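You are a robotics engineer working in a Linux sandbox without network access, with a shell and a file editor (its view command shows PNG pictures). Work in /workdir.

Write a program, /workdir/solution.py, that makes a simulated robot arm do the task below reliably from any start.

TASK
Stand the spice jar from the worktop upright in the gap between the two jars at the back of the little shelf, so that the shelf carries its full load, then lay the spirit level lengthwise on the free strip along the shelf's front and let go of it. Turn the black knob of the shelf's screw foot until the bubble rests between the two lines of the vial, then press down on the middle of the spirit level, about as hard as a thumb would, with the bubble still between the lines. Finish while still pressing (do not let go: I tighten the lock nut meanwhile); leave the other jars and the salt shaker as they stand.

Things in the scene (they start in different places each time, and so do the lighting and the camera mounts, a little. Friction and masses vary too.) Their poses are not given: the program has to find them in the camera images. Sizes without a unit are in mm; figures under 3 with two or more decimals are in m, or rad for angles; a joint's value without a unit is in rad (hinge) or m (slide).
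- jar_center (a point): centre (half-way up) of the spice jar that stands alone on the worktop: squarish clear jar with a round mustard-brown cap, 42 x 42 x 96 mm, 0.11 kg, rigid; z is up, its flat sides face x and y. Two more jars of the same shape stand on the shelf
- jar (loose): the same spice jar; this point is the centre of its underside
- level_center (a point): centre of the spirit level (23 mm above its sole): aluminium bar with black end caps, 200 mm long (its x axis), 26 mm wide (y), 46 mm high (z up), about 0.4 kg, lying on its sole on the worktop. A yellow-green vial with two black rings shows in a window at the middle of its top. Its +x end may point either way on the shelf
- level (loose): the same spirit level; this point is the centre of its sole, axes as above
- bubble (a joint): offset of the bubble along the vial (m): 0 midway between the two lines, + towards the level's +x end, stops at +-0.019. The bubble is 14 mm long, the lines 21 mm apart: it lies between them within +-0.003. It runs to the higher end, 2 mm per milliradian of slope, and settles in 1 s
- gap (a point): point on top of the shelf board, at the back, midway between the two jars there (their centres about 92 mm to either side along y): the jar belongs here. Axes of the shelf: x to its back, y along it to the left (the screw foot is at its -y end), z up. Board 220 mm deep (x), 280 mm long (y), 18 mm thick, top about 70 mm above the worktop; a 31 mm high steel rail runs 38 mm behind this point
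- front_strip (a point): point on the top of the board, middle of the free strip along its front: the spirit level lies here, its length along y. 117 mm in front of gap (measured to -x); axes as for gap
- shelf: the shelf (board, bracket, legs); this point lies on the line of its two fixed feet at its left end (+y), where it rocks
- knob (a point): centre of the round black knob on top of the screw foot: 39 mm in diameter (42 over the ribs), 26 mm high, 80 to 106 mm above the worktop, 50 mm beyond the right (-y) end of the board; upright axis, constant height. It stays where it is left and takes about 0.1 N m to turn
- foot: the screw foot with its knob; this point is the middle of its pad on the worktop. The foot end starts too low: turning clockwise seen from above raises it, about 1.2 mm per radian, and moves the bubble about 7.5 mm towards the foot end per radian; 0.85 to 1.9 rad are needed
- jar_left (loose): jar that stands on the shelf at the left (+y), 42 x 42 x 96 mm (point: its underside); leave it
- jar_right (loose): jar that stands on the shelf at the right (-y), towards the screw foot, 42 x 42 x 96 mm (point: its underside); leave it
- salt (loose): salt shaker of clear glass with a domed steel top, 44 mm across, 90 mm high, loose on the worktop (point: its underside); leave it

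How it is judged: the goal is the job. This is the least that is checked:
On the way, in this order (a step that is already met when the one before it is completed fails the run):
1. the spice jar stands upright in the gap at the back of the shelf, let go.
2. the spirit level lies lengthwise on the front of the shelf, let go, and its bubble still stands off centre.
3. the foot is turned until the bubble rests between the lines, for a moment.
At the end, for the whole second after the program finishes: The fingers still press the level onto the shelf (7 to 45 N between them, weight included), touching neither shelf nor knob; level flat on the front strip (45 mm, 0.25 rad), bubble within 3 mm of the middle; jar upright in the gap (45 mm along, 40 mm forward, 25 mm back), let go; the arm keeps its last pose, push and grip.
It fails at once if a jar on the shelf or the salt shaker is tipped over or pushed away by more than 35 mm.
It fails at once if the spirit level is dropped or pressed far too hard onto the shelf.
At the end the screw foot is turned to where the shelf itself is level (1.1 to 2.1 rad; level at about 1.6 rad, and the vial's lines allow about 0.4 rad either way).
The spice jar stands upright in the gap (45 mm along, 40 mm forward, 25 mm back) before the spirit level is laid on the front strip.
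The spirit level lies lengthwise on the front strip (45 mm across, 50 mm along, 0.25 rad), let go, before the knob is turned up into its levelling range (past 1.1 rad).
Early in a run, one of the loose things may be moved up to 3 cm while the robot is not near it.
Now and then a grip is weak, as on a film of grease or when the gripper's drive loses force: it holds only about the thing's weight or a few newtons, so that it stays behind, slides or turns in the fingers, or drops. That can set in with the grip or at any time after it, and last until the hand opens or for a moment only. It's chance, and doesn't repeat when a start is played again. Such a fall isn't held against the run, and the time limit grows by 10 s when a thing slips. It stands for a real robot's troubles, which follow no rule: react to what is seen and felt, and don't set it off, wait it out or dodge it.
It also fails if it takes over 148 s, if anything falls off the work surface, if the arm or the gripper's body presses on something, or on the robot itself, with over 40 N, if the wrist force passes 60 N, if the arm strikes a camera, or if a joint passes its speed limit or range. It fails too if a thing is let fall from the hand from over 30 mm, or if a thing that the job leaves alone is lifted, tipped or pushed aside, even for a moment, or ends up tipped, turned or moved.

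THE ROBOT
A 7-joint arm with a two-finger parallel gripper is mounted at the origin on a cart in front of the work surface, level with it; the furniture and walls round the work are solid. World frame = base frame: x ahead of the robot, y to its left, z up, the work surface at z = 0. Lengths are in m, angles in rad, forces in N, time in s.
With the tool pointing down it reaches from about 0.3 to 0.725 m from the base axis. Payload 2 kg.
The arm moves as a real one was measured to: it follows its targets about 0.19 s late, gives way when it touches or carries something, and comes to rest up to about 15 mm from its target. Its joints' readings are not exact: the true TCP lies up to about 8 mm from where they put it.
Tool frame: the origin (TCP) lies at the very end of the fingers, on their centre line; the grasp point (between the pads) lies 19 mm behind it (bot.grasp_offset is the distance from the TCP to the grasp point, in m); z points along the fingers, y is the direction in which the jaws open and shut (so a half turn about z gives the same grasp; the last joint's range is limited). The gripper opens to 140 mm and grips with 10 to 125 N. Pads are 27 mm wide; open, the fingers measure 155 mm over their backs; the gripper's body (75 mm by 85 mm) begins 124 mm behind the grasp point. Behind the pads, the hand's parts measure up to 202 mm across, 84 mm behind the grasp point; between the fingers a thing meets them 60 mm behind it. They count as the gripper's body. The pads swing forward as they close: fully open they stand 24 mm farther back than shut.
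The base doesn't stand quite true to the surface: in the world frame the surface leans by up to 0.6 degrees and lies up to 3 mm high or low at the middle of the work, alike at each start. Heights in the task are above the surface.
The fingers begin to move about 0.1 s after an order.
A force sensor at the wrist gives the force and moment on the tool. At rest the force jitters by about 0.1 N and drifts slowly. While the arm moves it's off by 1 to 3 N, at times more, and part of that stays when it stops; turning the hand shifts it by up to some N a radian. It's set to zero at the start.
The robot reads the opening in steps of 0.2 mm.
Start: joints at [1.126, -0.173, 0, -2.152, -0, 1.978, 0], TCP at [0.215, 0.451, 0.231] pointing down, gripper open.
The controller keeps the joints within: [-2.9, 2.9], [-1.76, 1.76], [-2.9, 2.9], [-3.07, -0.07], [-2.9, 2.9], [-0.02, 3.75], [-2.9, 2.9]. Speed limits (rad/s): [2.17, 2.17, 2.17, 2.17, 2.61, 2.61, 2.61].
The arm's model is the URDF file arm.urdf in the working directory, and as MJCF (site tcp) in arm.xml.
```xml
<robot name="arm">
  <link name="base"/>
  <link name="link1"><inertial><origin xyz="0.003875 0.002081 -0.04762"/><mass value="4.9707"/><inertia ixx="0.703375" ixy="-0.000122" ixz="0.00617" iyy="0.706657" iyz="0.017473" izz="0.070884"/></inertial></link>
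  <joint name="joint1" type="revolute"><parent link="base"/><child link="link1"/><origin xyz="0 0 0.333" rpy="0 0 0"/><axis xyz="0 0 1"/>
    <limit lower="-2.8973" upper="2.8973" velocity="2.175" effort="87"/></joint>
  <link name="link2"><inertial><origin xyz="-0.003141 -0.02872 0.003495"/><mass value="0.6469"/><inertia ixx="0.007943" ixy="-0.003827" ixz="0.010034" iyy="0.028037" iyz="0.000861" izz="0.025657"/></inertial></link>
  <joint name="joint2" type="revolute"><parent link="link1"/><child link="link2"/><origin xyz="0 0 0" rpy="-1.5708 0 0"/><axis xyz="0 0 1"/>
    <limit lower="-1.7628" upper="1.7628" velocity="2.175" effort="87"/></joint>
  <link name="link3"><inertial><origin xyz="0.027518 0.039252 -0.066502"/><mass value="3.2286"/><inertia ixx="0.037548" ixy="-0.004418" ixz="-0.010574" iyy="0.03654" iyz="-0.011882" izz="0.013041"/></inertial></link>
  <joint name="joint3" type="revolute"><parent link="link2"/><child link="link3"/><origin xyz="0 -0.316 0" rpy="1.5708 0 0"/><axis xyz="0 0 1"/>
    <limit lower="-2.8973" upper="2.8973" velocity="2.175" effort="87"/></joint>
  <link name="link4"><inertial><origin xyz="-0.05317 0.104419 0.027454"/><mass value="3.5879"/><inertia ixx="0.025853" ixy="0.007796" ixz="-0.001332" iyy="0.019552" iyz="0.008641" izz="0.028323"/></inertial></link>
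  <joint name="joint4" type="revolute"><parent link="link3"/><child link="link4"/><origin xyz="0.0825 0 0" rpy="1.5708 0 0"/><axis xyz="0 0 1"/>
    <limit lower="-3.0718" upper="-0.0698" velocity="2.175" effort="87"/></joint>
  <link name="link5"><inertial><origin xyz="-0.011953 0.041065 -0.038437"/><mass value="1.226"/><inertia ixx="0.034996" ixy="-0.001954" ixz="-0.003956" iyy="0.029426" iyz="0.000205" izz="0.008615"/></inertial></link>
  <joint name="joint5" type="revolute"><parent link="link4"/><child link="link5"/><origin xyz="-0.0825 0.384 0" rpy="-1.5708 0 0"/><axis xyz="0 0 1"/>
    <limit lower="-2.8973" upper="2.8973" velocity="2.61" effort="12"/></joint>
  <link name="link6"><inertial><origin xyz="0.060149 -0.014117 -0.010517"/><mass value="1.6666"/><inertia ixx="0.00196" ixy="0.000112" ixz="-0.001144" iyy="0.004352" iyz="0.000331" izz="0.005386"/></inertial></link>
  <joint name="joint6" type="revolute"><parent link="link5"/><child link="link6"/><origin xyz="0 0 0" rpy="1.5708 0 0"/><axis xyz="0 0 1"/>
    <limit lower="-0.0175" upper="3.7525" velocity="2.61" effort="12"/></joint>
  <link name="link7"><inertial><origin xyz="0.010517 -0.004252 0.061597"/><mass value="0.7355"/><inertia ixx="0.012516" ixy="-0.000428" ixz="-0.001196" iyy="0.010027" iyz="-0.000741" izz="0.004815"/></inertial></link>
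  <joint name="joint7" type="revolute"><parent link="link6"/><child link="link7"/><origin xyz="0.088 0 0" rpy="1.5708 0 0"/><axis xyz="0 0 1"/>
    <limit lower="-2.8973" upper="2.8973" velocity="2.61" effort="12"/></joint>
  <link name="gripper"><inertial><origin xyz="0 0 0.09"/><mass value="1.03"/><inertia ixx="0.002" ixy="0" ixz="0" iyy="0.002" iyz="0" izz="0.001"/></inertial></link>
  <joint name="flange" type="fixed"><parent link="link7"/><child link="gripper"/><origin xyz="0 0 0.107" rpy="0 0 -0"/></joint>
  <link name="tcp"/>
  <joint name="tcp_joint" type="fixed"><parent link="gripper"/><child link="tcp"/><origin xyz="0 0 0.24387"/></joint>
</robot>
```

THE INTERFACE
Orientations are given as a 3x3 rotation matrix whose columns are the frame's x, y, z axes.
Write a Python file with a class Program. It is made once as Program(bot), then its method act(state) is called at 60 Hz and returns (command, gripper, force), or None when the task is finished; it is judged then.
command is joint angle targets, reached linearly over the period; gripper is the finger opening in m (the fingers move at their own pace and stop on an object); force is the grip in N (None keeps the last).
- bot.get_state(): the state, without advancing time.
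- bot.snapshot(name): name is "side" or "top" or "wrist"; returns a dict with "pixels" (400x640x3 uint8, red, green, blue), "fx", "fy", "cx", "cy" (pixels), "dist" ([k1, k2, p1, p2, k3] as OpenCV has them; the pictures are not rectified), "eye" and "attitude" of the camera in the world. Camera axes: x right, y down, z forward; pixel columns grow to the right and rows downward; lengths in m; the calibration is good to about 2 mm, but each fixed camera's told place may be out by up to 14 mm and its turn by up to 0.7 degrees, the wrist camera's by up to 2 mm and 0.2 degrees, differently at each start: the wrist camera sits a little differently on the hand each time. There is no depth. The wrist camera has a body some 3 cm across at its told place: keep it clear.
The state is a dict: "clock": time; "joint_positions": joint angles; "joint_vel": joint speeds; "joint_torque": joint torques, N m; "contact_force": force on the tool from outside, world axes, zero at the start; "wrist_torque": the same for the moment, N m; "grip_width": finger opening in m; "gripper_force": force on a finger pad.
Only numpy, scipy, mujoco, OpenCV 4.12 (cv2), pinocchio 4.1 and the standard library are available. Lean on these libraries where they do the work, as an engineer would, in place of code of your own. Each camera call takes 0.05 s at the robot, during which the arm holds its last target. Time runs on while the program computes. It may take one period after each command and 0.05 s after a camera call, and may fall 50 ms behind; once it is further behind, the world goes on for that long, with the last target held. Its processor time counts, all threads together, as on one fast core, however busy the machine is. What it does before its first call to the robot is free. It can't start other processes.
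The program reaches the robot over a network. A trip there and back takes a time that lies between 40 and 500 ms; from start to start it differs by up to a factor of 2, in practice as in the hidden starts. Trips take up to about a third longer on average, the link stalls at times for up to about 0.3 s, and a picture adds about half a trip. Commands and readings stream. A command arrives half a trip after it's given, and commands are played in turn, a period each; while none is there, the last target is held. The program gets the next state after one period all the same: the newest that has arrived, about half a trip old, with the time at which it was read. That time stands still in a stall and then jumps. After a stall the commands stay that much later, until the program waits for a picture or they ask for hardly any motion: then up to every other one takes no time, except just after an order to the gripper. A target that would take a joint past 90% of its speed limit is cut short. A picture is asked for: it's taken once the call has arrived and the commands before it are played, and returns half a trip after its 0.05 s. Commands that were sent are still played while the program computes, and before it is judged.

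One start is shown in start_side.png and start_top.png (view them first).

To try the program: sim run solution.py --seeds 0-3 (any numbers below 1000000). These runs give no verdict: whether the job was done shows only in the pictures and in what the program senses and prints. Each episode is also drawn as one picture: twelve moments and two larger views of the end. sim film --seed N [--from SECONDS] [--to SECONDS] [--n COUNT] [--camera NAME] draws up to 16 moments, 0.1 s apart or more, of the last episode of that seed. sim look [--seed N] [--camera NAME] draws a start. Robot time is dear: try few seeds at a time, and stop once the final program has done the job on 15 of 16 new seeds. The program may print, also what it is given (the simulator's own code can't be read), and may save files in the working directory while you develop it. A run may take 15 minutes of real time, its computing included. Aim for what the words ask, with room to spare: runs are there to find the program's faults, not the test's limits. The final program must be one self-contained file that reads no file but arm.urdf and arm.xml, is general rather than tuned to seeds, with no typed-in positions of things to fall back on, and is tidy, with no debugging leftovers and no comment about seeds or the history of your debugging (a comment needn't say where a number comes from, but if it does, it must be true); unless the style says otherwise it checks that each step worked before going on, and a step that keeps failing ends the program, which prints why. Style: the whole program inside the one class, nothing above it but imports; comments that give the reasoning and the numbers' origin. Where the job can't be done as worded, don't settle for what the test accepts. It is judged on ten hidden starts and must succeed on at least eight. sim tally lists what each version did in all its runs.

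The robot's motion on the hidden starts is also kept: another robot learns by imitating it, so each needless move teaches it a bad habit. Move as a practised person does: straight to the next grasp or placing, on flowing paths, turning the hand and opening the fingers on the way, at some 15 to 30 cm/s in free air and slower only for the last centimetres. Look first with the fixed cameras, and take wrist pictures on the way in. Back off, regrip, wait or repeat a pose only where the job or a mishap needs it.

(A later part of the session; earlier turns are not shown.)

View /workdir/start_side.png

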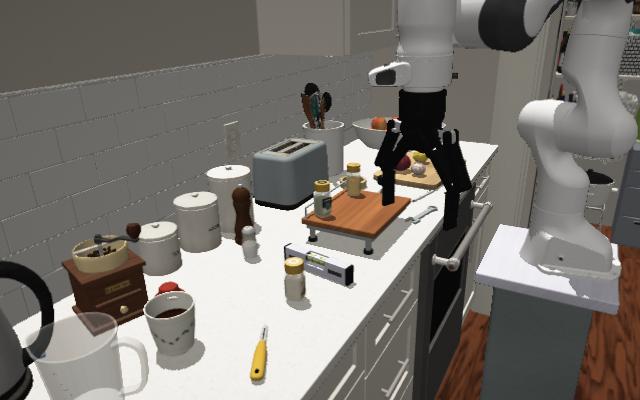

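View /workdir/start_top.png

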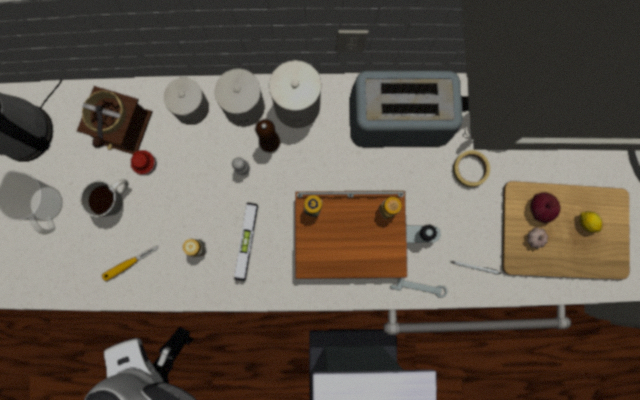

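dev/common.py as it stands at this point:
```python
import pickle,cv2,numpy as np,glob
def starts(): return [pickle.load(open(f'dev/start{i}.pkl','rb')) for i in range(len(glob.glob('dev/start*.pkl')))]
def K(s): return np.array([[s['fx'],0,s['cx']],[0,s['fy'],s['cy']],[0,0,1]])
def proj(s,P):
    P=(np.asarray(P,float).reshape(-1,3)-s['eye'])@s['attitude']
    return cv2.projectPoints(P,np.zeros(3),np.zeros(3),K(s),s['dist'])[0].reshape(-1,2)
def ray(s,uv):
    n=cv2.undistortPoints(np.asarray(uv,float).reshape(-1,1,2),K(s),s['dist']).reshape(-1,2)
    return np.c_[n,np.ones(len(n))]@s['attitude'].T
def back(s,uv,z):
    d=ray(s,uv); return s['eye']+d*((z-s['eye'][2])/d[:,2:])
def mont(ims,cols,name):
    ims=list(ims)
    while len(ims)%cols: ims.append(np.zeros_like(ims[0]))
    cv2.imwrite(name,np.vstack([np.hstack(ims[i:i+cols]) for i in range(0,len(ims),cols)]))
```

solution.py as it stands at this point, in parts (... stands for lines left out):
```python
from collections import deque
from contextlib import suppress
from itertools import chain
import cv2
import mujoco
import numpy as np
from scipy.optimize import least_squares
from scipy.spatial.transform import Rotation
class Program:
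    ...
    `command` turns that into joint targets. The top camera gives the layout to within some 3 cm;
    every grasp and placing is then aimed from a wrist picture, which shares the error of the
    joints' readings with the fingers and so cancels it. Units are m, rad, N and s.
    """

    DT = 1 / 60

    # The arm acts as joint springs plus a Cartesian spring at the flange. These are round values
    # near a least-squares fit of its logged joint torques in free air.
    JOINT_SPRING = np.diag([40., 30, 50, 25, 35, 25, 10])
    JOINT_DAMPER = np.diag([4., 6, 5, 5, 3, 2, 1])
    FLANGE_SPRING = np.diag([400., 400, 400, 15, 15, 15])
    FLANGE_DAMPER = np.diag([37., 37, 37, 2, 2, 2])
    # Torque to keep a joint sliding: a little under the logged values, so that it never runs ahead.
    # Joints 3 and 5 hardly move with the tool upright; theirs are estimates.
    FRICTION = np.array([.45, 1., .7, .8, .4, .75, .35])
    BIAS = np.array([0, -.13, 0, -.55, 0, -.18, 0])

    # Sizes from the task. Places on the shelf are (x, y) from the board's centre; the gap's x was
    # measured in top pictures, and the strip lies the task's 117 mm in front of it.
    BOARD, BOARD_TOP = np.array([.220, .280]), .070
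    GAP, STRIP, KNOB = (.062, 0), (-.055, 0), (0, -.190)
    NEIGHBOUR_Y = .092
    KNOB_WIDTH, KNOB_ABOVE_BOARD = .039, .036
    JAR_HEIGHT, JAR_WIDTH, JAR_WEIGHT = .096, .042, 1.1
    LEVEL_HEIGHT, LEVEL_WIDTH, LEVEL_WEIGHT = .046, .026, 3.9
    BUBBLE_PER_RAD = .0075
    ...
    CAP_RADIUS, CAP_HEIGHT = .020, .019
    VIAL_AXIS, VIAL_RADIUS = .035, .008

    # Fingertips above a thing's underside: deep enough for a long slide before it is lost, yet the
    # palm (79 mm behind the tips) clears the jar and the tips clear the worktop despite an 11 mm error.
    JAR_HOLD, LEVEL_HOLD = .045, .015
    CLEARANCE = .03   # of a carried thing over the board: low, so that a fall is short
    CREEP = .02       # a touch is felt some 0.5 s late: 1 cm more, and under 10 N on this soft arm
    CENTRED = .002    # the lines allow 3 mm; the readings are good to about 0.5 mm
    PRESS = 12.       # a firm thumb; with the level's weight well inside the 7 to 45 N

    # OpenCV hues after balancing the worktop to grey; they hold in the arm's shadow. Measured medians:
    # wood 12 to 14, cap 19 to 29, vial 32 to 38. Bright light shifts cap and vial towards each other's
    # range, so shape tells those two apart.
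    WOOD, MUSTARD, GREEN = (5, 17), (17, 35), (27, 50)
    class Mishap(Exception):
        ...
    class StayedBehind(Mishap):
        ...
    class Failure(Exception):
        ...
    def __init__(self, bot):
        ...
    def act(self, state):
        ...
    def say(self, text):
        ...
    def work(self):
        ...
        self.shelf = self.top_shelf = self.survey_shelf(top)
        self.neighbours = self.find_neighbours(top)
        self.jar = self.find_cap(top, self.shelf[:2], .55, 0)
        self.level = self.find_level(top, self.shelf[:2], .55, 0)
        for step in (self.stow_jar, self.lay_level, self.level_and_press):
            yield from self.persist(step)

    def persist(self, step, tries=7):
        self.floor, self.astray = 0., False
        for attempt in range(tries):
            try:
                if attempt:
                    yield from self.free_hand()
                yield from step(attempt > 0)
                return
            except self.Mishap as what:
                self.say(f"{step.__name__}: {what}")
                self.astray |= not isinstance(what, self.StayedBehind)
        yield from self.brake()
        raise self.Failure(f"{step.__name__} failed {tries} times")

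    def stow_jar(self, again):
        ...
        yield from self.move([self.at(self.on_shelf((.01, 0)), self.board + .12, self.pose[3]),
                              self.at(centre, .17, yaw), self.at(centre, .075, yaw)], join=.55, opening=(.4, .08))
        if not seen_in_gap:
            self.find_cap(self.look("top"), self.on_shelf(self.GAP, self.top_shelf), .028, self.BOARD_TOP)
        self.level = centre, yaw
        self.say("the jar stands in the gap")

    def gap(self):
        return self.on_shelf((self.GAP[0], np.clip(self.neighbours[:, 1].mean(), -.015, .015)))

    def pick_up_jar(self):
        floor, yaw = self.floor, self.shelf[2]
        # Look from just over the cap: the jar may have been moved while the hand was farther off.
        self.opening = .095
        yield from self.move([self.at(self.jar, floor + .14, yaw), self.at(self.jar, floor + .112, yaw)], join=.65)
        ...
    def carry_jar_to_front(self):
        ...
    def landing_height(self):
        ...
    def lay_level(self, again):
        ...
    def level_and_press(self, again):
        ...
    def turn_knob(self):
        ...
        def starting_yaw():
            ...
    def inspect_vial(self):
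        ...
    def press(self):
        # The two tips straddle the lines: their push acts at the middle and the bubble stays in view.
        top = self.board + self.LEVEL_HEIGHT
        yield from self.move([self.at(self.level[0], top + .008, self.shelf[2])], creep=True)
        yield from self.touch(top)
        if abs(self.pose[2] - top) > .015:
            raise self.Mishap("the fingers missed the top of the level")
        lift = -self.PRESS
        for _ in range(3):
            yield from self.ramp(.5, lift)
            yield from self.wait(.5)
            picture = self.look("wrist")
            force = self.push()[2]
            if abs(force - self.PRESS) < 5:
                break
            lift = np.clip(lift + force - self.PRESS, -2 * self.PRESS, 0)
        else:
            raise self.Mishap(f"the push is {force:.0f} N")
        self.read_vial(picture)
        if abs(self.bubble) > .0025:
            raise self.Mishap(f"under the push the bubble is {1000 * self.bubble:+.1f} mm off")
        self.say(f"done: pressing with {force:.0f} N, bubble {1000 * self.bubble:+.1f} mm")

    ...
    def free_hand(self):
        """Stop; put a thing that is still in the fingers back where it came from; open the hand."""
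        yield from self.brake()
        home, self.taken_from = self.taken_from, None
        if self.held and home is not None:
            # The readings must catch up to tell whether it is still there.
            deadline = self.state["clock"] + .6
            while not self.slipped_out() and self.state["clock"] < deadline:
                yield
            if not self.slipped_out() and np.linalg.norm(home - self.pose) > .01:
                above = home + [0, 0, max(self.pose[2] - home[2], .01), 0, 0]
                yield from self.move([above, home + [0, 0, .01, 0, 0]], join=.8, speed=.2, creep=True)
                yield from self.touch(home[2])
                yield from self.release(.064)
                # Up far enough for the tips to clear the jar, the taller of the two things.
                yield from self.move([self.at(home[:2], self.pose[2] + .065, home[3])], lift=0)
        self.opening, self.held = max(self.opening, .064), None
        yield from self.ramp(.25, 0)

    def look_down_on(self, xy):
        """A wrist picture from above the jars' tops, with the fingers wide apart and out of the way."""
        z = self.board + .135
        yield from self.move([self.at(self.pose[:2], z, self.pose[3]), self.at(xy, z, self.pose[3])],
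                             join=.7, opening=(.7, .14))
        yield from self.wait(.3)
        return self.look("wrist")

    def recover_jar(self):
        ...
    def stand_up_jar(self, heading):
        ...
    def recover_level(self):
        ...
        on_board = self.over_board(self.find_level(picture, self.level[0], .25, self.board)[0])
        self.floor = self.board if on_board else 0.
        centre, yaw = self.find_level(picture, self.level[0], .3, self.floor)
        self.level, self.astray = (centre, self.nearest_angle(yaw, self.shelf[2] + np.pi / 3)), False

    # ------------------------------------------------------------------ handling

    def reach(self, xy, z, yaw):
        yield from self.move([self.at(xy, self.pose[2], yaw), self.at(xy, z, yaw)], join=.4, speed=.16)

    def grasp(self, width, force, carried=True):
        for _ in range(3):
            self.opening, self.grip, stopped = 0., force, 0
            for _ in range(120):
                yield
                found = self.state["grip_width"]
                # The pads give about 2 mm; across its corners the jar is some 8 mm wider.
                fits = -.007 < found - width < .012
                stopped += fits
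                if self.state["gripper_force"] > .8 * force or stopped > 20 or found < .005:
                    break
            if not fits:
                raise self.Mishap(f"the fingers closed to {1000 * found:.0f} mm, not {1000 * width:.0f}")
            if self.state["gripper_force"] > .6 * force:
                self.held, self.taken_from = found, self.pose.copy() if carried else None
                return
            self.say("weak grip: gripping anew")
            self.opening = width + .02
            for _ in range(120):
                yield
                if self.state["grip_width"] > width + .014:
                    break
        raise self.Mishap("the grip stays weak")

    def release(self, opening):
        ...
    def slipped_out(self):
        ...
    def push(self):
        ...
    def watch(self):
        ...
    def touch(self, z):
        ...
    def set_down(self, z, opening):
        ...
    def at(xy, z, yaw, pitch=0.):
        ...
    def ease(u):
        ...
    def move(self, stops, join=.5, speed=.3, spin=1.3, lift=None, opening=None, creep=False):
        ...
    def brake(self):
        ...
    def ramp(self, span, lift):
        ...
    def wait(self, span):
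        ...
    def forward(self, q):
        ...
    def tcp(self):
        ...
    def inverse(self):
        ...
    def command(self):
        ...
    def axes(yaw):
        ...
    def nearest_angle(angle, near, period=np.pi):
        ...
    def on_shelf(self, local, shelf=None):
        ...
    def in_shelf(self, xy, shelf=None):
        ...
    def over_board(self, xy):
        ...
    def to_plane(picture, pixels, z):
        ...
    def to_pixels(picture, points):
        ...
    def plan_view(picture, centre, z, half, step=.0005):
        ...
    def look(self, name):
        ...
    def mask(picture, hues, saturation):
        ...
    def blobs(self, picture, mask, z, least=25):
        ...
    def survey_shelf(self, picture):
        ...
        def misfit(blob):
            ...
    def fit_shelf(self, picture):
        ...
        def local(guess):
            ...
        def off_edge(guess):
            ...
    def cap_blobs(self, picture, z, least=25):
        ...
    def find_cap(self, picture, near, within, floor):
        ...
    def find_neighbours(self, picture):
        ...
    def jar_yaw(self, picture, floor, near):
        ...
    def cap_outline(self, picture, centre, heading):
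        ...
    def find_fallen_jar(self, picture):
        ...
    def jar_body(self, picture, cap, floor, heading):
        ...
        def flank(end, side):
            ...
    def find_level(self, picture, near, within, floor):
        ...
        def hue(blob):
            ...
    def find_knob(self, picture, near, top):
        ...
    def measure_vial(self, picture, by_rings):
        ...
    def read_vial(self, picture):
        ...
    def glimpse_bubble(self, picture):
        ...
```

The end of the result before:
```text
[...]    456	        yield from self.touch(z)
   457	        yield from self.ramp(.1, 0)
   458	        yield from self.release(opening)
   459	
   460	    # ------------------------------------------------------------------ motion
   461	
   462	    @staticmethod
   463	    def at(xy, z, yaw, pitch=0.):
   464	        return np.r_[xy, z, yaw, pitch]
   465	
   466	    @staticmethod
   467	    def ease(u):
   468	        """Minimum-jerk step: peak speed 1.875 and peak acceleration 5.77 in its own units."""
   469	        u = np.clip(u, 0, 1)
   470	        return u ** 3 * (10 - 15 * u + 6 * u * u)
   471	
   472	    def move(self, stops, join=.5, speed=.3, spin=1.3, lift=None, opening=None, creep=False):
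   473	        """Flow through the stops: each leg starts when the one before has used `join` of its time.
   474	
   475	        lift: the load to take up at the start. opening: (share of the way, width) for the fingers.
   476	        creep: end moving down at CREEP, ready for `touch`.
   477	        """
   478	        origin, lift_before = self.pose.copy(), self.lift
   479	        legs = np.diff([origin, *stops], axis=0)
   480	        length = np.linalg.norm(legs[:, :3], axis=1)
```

```bash
cd /workdir; cat > dev/edit9.py <<'E'
s=open('solution.py').read()
def rep(a,b,n=1):
    global s
    assert s.count(a)>=1,a
    s=s.replace(a,b)
def between(a,b,new):
    global s
    i=s.index(a); j=s.index(b,i); s=s[:i]+new+s[j:]
rep('''These are round values
    # near a least-squares fit of its logged joint torques in free air.''','''These are round values that
    # roughly agree with a least-squares fit of its joint torques in free air. Joints 3 and 5 hardly
    # move with the tool upright, so their values, here and for friction, are estimates.''')
rep('''    # Joints 3 and 5 hardly move with the tool upright; theirs are estimates.
''','''    # BIAS is the part of it that is the same in both directions.
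''')
rep("1 cm more, and under 10 N on this soft arm","1 cm more, or about 10 N in all on this soft arm")
rep("the readings are good to about 0.5 mm","the wrist and top cameras' readings agreed within 1 mm")
rep('''        lift = -self.PRESS
''','''        lift = 3 - self.PRESS   # the lead for the joints' friction was measured to add about 3 N
''')
rep("abs(force - self.PRESS) < 5","abs(force - self.PRESS) < 4")
rep('''                yield from self.move([above, home + [0, 0, .01, 0, 0]], join=.8, speed=.2, creep=True)
''','''                # It may have slid down in the fingers, so creep from higher than usual.
                near = home + [0, 0, min(above[2] - home[2], .03), 0, 0]
                yield from self.move([above, near], join=.8, speed=.2, creep=True)
''')
between("            self.opening, self.grip, stopped","            if not fits:",'''            self.opening, self.grip, deadline = 0., force, np.inf
            for _ in range(120):
                yield
                found, clock = self.state["grip_width"], self.state["clock"]
                # The pads give about 2 mm, and a jar gripped askew is wider.
                fits = -.007 < found - width < .012
                if fits:
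                    deadline = min(deadline, clock + .35)   # ample for a sound grip to build up
                if self.state["gripper_force"] > .8 * force or clock > deadline or found < .005:
                    break
''')
rep('''    def grasp(self, width, force, carried=True):
''','''    def grasp(self, width, force, carried=True):
        """Close on a thing of the given width, and check both the width and the force reached."""
''')
rep('''    def persist(self, step, tries=7):
''','''    def persist(self, step, tries=7):
        """Run a step, which is told whether this is a repeat, until it passes its own checks."""
''')
rep('''    def gap(self):
''','''    def gap(self):
        """Midway between the two jars as they stand, but never far from the gap's own place."""
''')
rep('''    def reach(self, xy, z, yaw):
''','''    def reach(self, xy, z, yaw):
        """Line up while starting down, so that the fingers are in line before they pass the thing's top."""
''')
rep("        yield from self.wait(.3)\n        return self.look","        yield from self.wait(.3)   # for the fingers to finish opening\n        return self.look")
open('solution.py','w').write(s)
E
python3 dev/edit9.py; awk 'length>120' solution.py; sim run solution.py --seeds 100-103
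```

```text
seed 100: ran (35.75 s)
  peaks (forces smoothed over 0.04 s; joint_speed as a share of its limit): {'wrist_N': 13.12, 'joint_speed': 0.68}
  printed:
     13.8 s  the jar stands in the gap
     22.0 s  the level lies on the strip, bubble +6.5 mm
     28.4 s  turned 0.87 rad, bubble +0.7 mm
     34.2 s  done: pressing with 13 N, bubble +0.0 mm
seed 101: ran (32.03 s)
  peaks (forces smoothed over 0.04 s; joint_speed as a share of its limit): {'wrist_N': 12.69, 'joint_speed': 0.67}
  printed:
     11.8 s  the jar stands in the gap
     19.1 s  the level lies on the strip, bubble +11.8 mm
     25.5 s  turned 1.57 rad, bubble +0.2 mm
     30.6 s  done: pressing with 13 N, bubble +0.2 mm
seed 102: ran (37.21 s)
  peaks (forces smoothed over 0.04 s; joint_speed as a share of its limit): {'wrist_N': 12.55, 'joint_speed': 0.67}
  printed:
     12.0 s  the jar stands in the gap
     14.1 s  lay_level: the grip failed at the lift
     17.1 s  lay_level: the grip failed at the lift
     25.2 s  the level lies on the strip, bubble +8.8 mm
     31.0 s  turned 1.17 rad, bubble +0.5 mm
     35.8 s  done: pressing with 12 N, bubble +0.3 mm
seed 103: ran (34.24 s)
  peaks (forces smoothed over 0.04 s; joint_speed as a share of its limit): {'wrist_N': 12.9, 'joint_speed': 0.66}
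  printed:
     13.1 s  the jar stands in the gap
     21.4 s  the level lies on the strip, bubble +7.5 mm
     27.4 s  turned 1.00 rad, bubble +0.7 mm
     32.8 s  done: pressing with 13 N, bubble +0.0 mm
seed 100 drawn, picture: /workdir/pics/film_37_100.png
seed 101 drawn, picture: /workdir/pics/film_37_101.png
seed 102 drawn, picture: /workdir/pics/film_37_102.png
seed 103 drawn, picture: /workdir/pics/film_37_103.png
4 run
```

View /workdir/pics/film_37_102.png

```bash
cd /workdir; sim run solution.py --seeds 104-109
```

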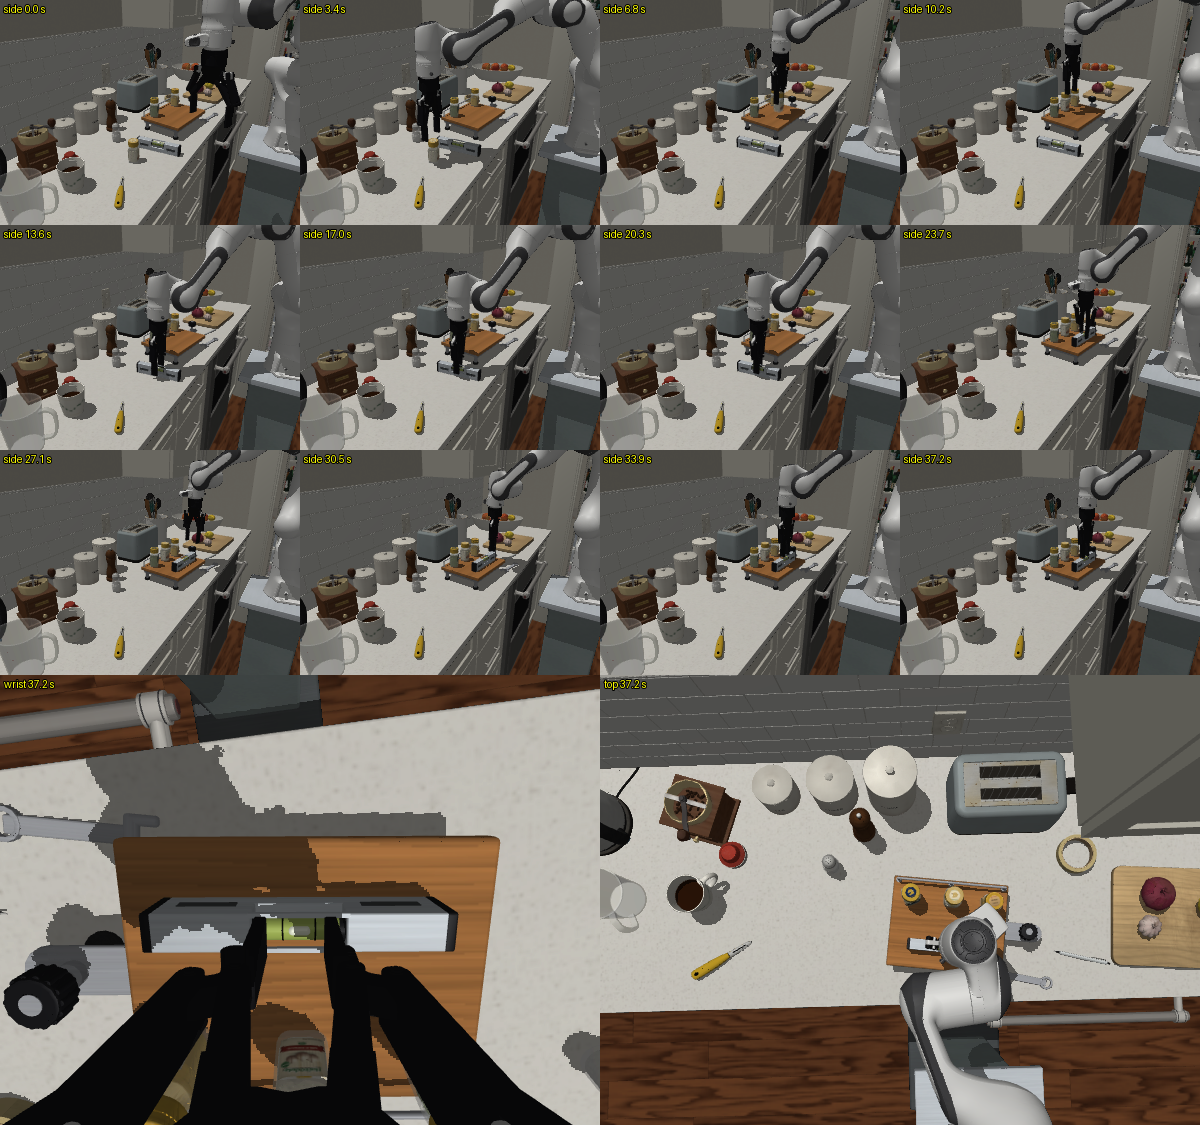

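```text
seed 104: ran (33.87 s)
  peaks (forces smoothed over 0.04 s; joint_speed as a share of its limit): {'wrist_N': 12.51, 'joint_speed': 0.68}
  printed:
     12.7 s  the jar stands in the gap
     20.2 s  the level lies on the strip, bubble +11.2 mm
     27.1 s  turned 1.50 rad, bubble +0.8 mm
     32.4 s  done: pressing with 12 N, bubble +0.2 mm
seed 105: ran (32.33 s)
  peaks (forces smoothed over 0.04 s; joint_speed as a share of its limit): {'wrist_N': 12.33, 'joint_speed': 0.62}
  printed:
     11.9 s  the jar stands in the gap
     19.5 s  the level lies on the strip, bubble +11.0 mm
     25.8 s  turned 1.47 rad, bubble +0.7 mm
     30.9 s  done: pressing with 12 N, bubble +0.2 mm
seed 106: ran (36.16 s)
  peaks (forces smoothed over 0.04 s; joint_speed as a share of its limit): {'wrist_N': 12.85, 'joint_speed': 0.65}
  printed:
     14.1 s  the jar stands in the gap
     22.7 s  the level lies on the strip, bubble +6.5 mm
     28.9 s  turned 0.87 rad, bubble +0.8 mm
     34.6 s  done: pressing with 13 N, bubble +0.3 mm
seed 107: ran (35.23 s)
  peaks (forces smoothed over 0.04 s; joint_speed as a share of its limit): {'wrist_N': 12.72, 'joint_speed': 0.65}
  printed:
     13.1 s  the jar stands in the gap
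     21.3 s  the level lies on the strip, bubble +10.2 mm
     28.2 s  turned 1.37 rad, bubble +1.0 mm
     33.7 s  done: pressing with 13 N, bubble +0.2 mm
seed 108: ran (32.02 s)
  peaks (forces smoothed over 0.04 s; joint_speed as a share of its limit): {'wrist_N': 12.17, 'joint_speed': 0.64}
  printed:
     11.8 s  the jar stands in the gap
     19.2 s  the level lies on the strip, bubble +12.5 mm
     25.8 s  turned 1.67 rad, bubble +0.8 mm
     30.6 s  done: pressing with 12 N, bubble +0.3 mm
seed 109: ran (35.78 s)
  peaks (forces smoothed over 0.04 s; joint_speed as a share of its limit): {'wrist_N': 13.01, 'joint_speed': 0.66}
  printed:
     13.5 s  the jar stands in the gap
     21.8 s  the level lies on the strip, bubble +9.3 mm
     28.6 s  turned 1.23 rad, bubble +0.7 mm
     34.2 s  done: pressing with 13 N, bubble +0.5 mm
seed 104 drawn, picture: /workdir/pics/film_43_104.png
seed 105 drawn, picture: /workdir/pics/film_43_105.png
seed 106 drawn, picture: /workdir/pics/film_43_106.png
seed 107 drawn, picture: /workdir/pics/film_43_107.png
seed 108 drawn, picture: /workdir/pics/film_43_108.png
seed 109 drawn, picture: /workdir/pics/film_43_109.png
6 run
```

```bash
cd /workdir; sim run solution.py --seeds 110-115; cat > dev/ends.py <<'E'
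from common import *
ims=[]
for k in range(100,116):
    im=cv2.imread(sorted(glob.glob(f'pics/film_*_{k}.png'))[-1])
    a=cv2.resize(im[890:970,235:365],None,fx=2,fy=2,interpolation=cv2.INTER_CUBIC); b=im[835:995,800:1060]
    t=np.hstack([a,b]); cv2.putText(t,str(k),(3,14),0,.5,(0,255,255),1); ims.append(t)
mont(ims,3,'dev/o.png')
E
python3 dev/ends.py; sim tally solution.py | tail -25
```

View /workdir/dev/o.png

```text
seed 110: ran (37.34 s)
  peaks (forces smoothed over 0.04 s; joint_speed as a share of its limit): {'wrist_N': 13.09, 'joint_speed': 0.64}
  printed:
     13.8 s  the jar stands in the gap
     22.4 s  the level lies on the strip, bubble +12.2 mm
     29.9 s  turned 1.63 rad, bubble +0.2 mm
     35.8 s  done: pressing with 13 N, bubble +0.2 mm
seed 111: ran (33.79 s)
  peaks (forces smoothed over 0.04 s; joint_speed as a share of its limit): {'wrist_N': 12.96, 'joint_speed': 0.67}
  printed:
     13.1 s  the jar stands in the gap
     20.8 s  the level lies on the strip, bubble +8.0 mm
     27.0 s  turned 1.07 rad, bubble +1.0 mm
     32.3 s  done: pressing with 13 N, bubble +0.2 mm
seed 112: ran (34.32 s)
  peaks (forces smoothed over 0.04 s; joint_speed as a share of its limit): {'wrist_N': 12.95, 'joint_speed': 0.62}
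  printed:
     12.5 s  the jar stands in the gap
     20.4 s  the level lies on the strip, bubble +13.5 mm
     27.5 s  turned 1.80 rad, bubble +0.2 mm
     32.8 s  done: pressing with 13 N, bubble +0.0 mm
seed 113: ran (33.32 s)
  peaks (forces smoothed over 0.04 s; joint_speed as a share of its limit): {'wrist_N': 12.86, 'joint_speed': 0.67}
  printed:
     12.5 s  the jar stands in the gap
     20.4 s  the level lies on the strip, bubble +10.2 mm
     26.7 s  turned 1.37 rad, bubble +0.5 mm
     31.9 s  done: pressing with 13 N, bubble +0.8 mm
seed 114: ran (31.77 s)
  peaks (forces smoothed over 0.04 s; joint_speed as a share of its limit): {'wrist_N': 12.0, 'joint_speed': 0.64}
  printed:
     12.0 s  the jar stands in the gap
     19.6 s  the level lies on the strip, bubble +9.3 mm
     25.6 s  turned 1.23 rad, bubble +0.7 mm
     30.3 s  done: pressing with 12 N, bubble +0.5 mm
seed 115: ran (35.81 s)
  peaks (forces smoothed over 0.04 s; joint_speed as a share of its limit): {'wrist_N': 12.87, 'joint_speed': 0.66}
  printed:
     13.1 s  the jar stands in the gap
     21.2 s  the level lies on the strip, bubble +14.2 mm
     28.8 s  turned 1.90 rad, bubble +0.0 mm
     34.3 s  done: pressing with 13 N, bubble +0.3 mm
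seed 110 drawn, picture: /workdir/pics/film_49_110.png
seed 111 drawn, picture: /workdir/pics/film_49_111.png
seed 112 drawn, picture: /workdir/pics/film_49_112.png
seed 113 drawn, picture: /workdir/pics/film_49_113.png
seed 114 drawn, picture: /workdir/pics/film_49_114.png
seed 115 drawn, picture: /workdir/pics/film_49_115.png
6 run
version 1, dev/probe0.py: 12 runs, on seeds 0-11; peak wrist force 0 N, highest fall 0 mm
version 2, dev/probe1.py: 2 runs, on seeds 0,5; peak wrist force 2 N, highest fall 0 mm
version 3, dev/trial.py: 1 runs, on seeds 0; peak wrist force 11 N, highest fall 24 mm
version 4, dev/trial.py: 4 runs, on seeds 1-4; peak wrist force 17 N, highest fall 0 mm
version 5, dev/trial.py: 6 runs, on seeds 5-10; peak wrist force 16 N, highest fall 0 mm
version 6, dev/trial.py: 4 runs, on seeds 11-14; peak wrist force 14 N, highest fall 14 mm
version 7, dev/trial.py: 2 runs, on seeds 15-16; peak wrist force 15 N, highest fall 4 mm
version 8, dev/trial.py: 2 runs, on seeds 1-2; peak wrist force 15 N, highest fall 0 mm
version 9, solution.py as it stands: 16 runs, on seeds 100-115; peak wrist force 13 N, highest fall 0 mm
```

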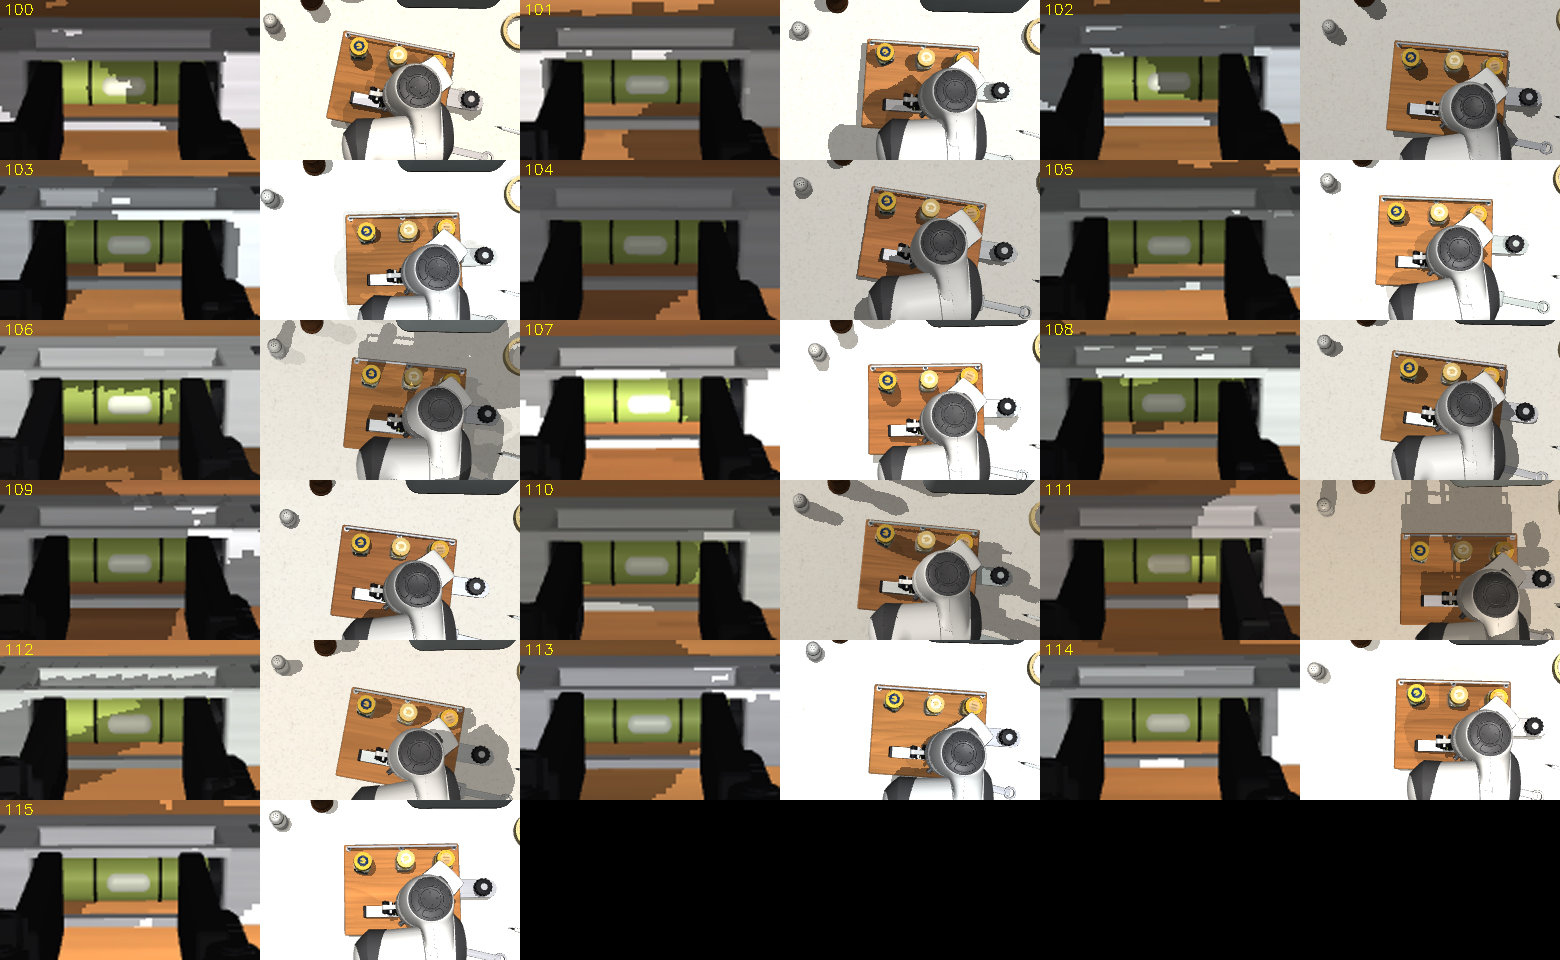

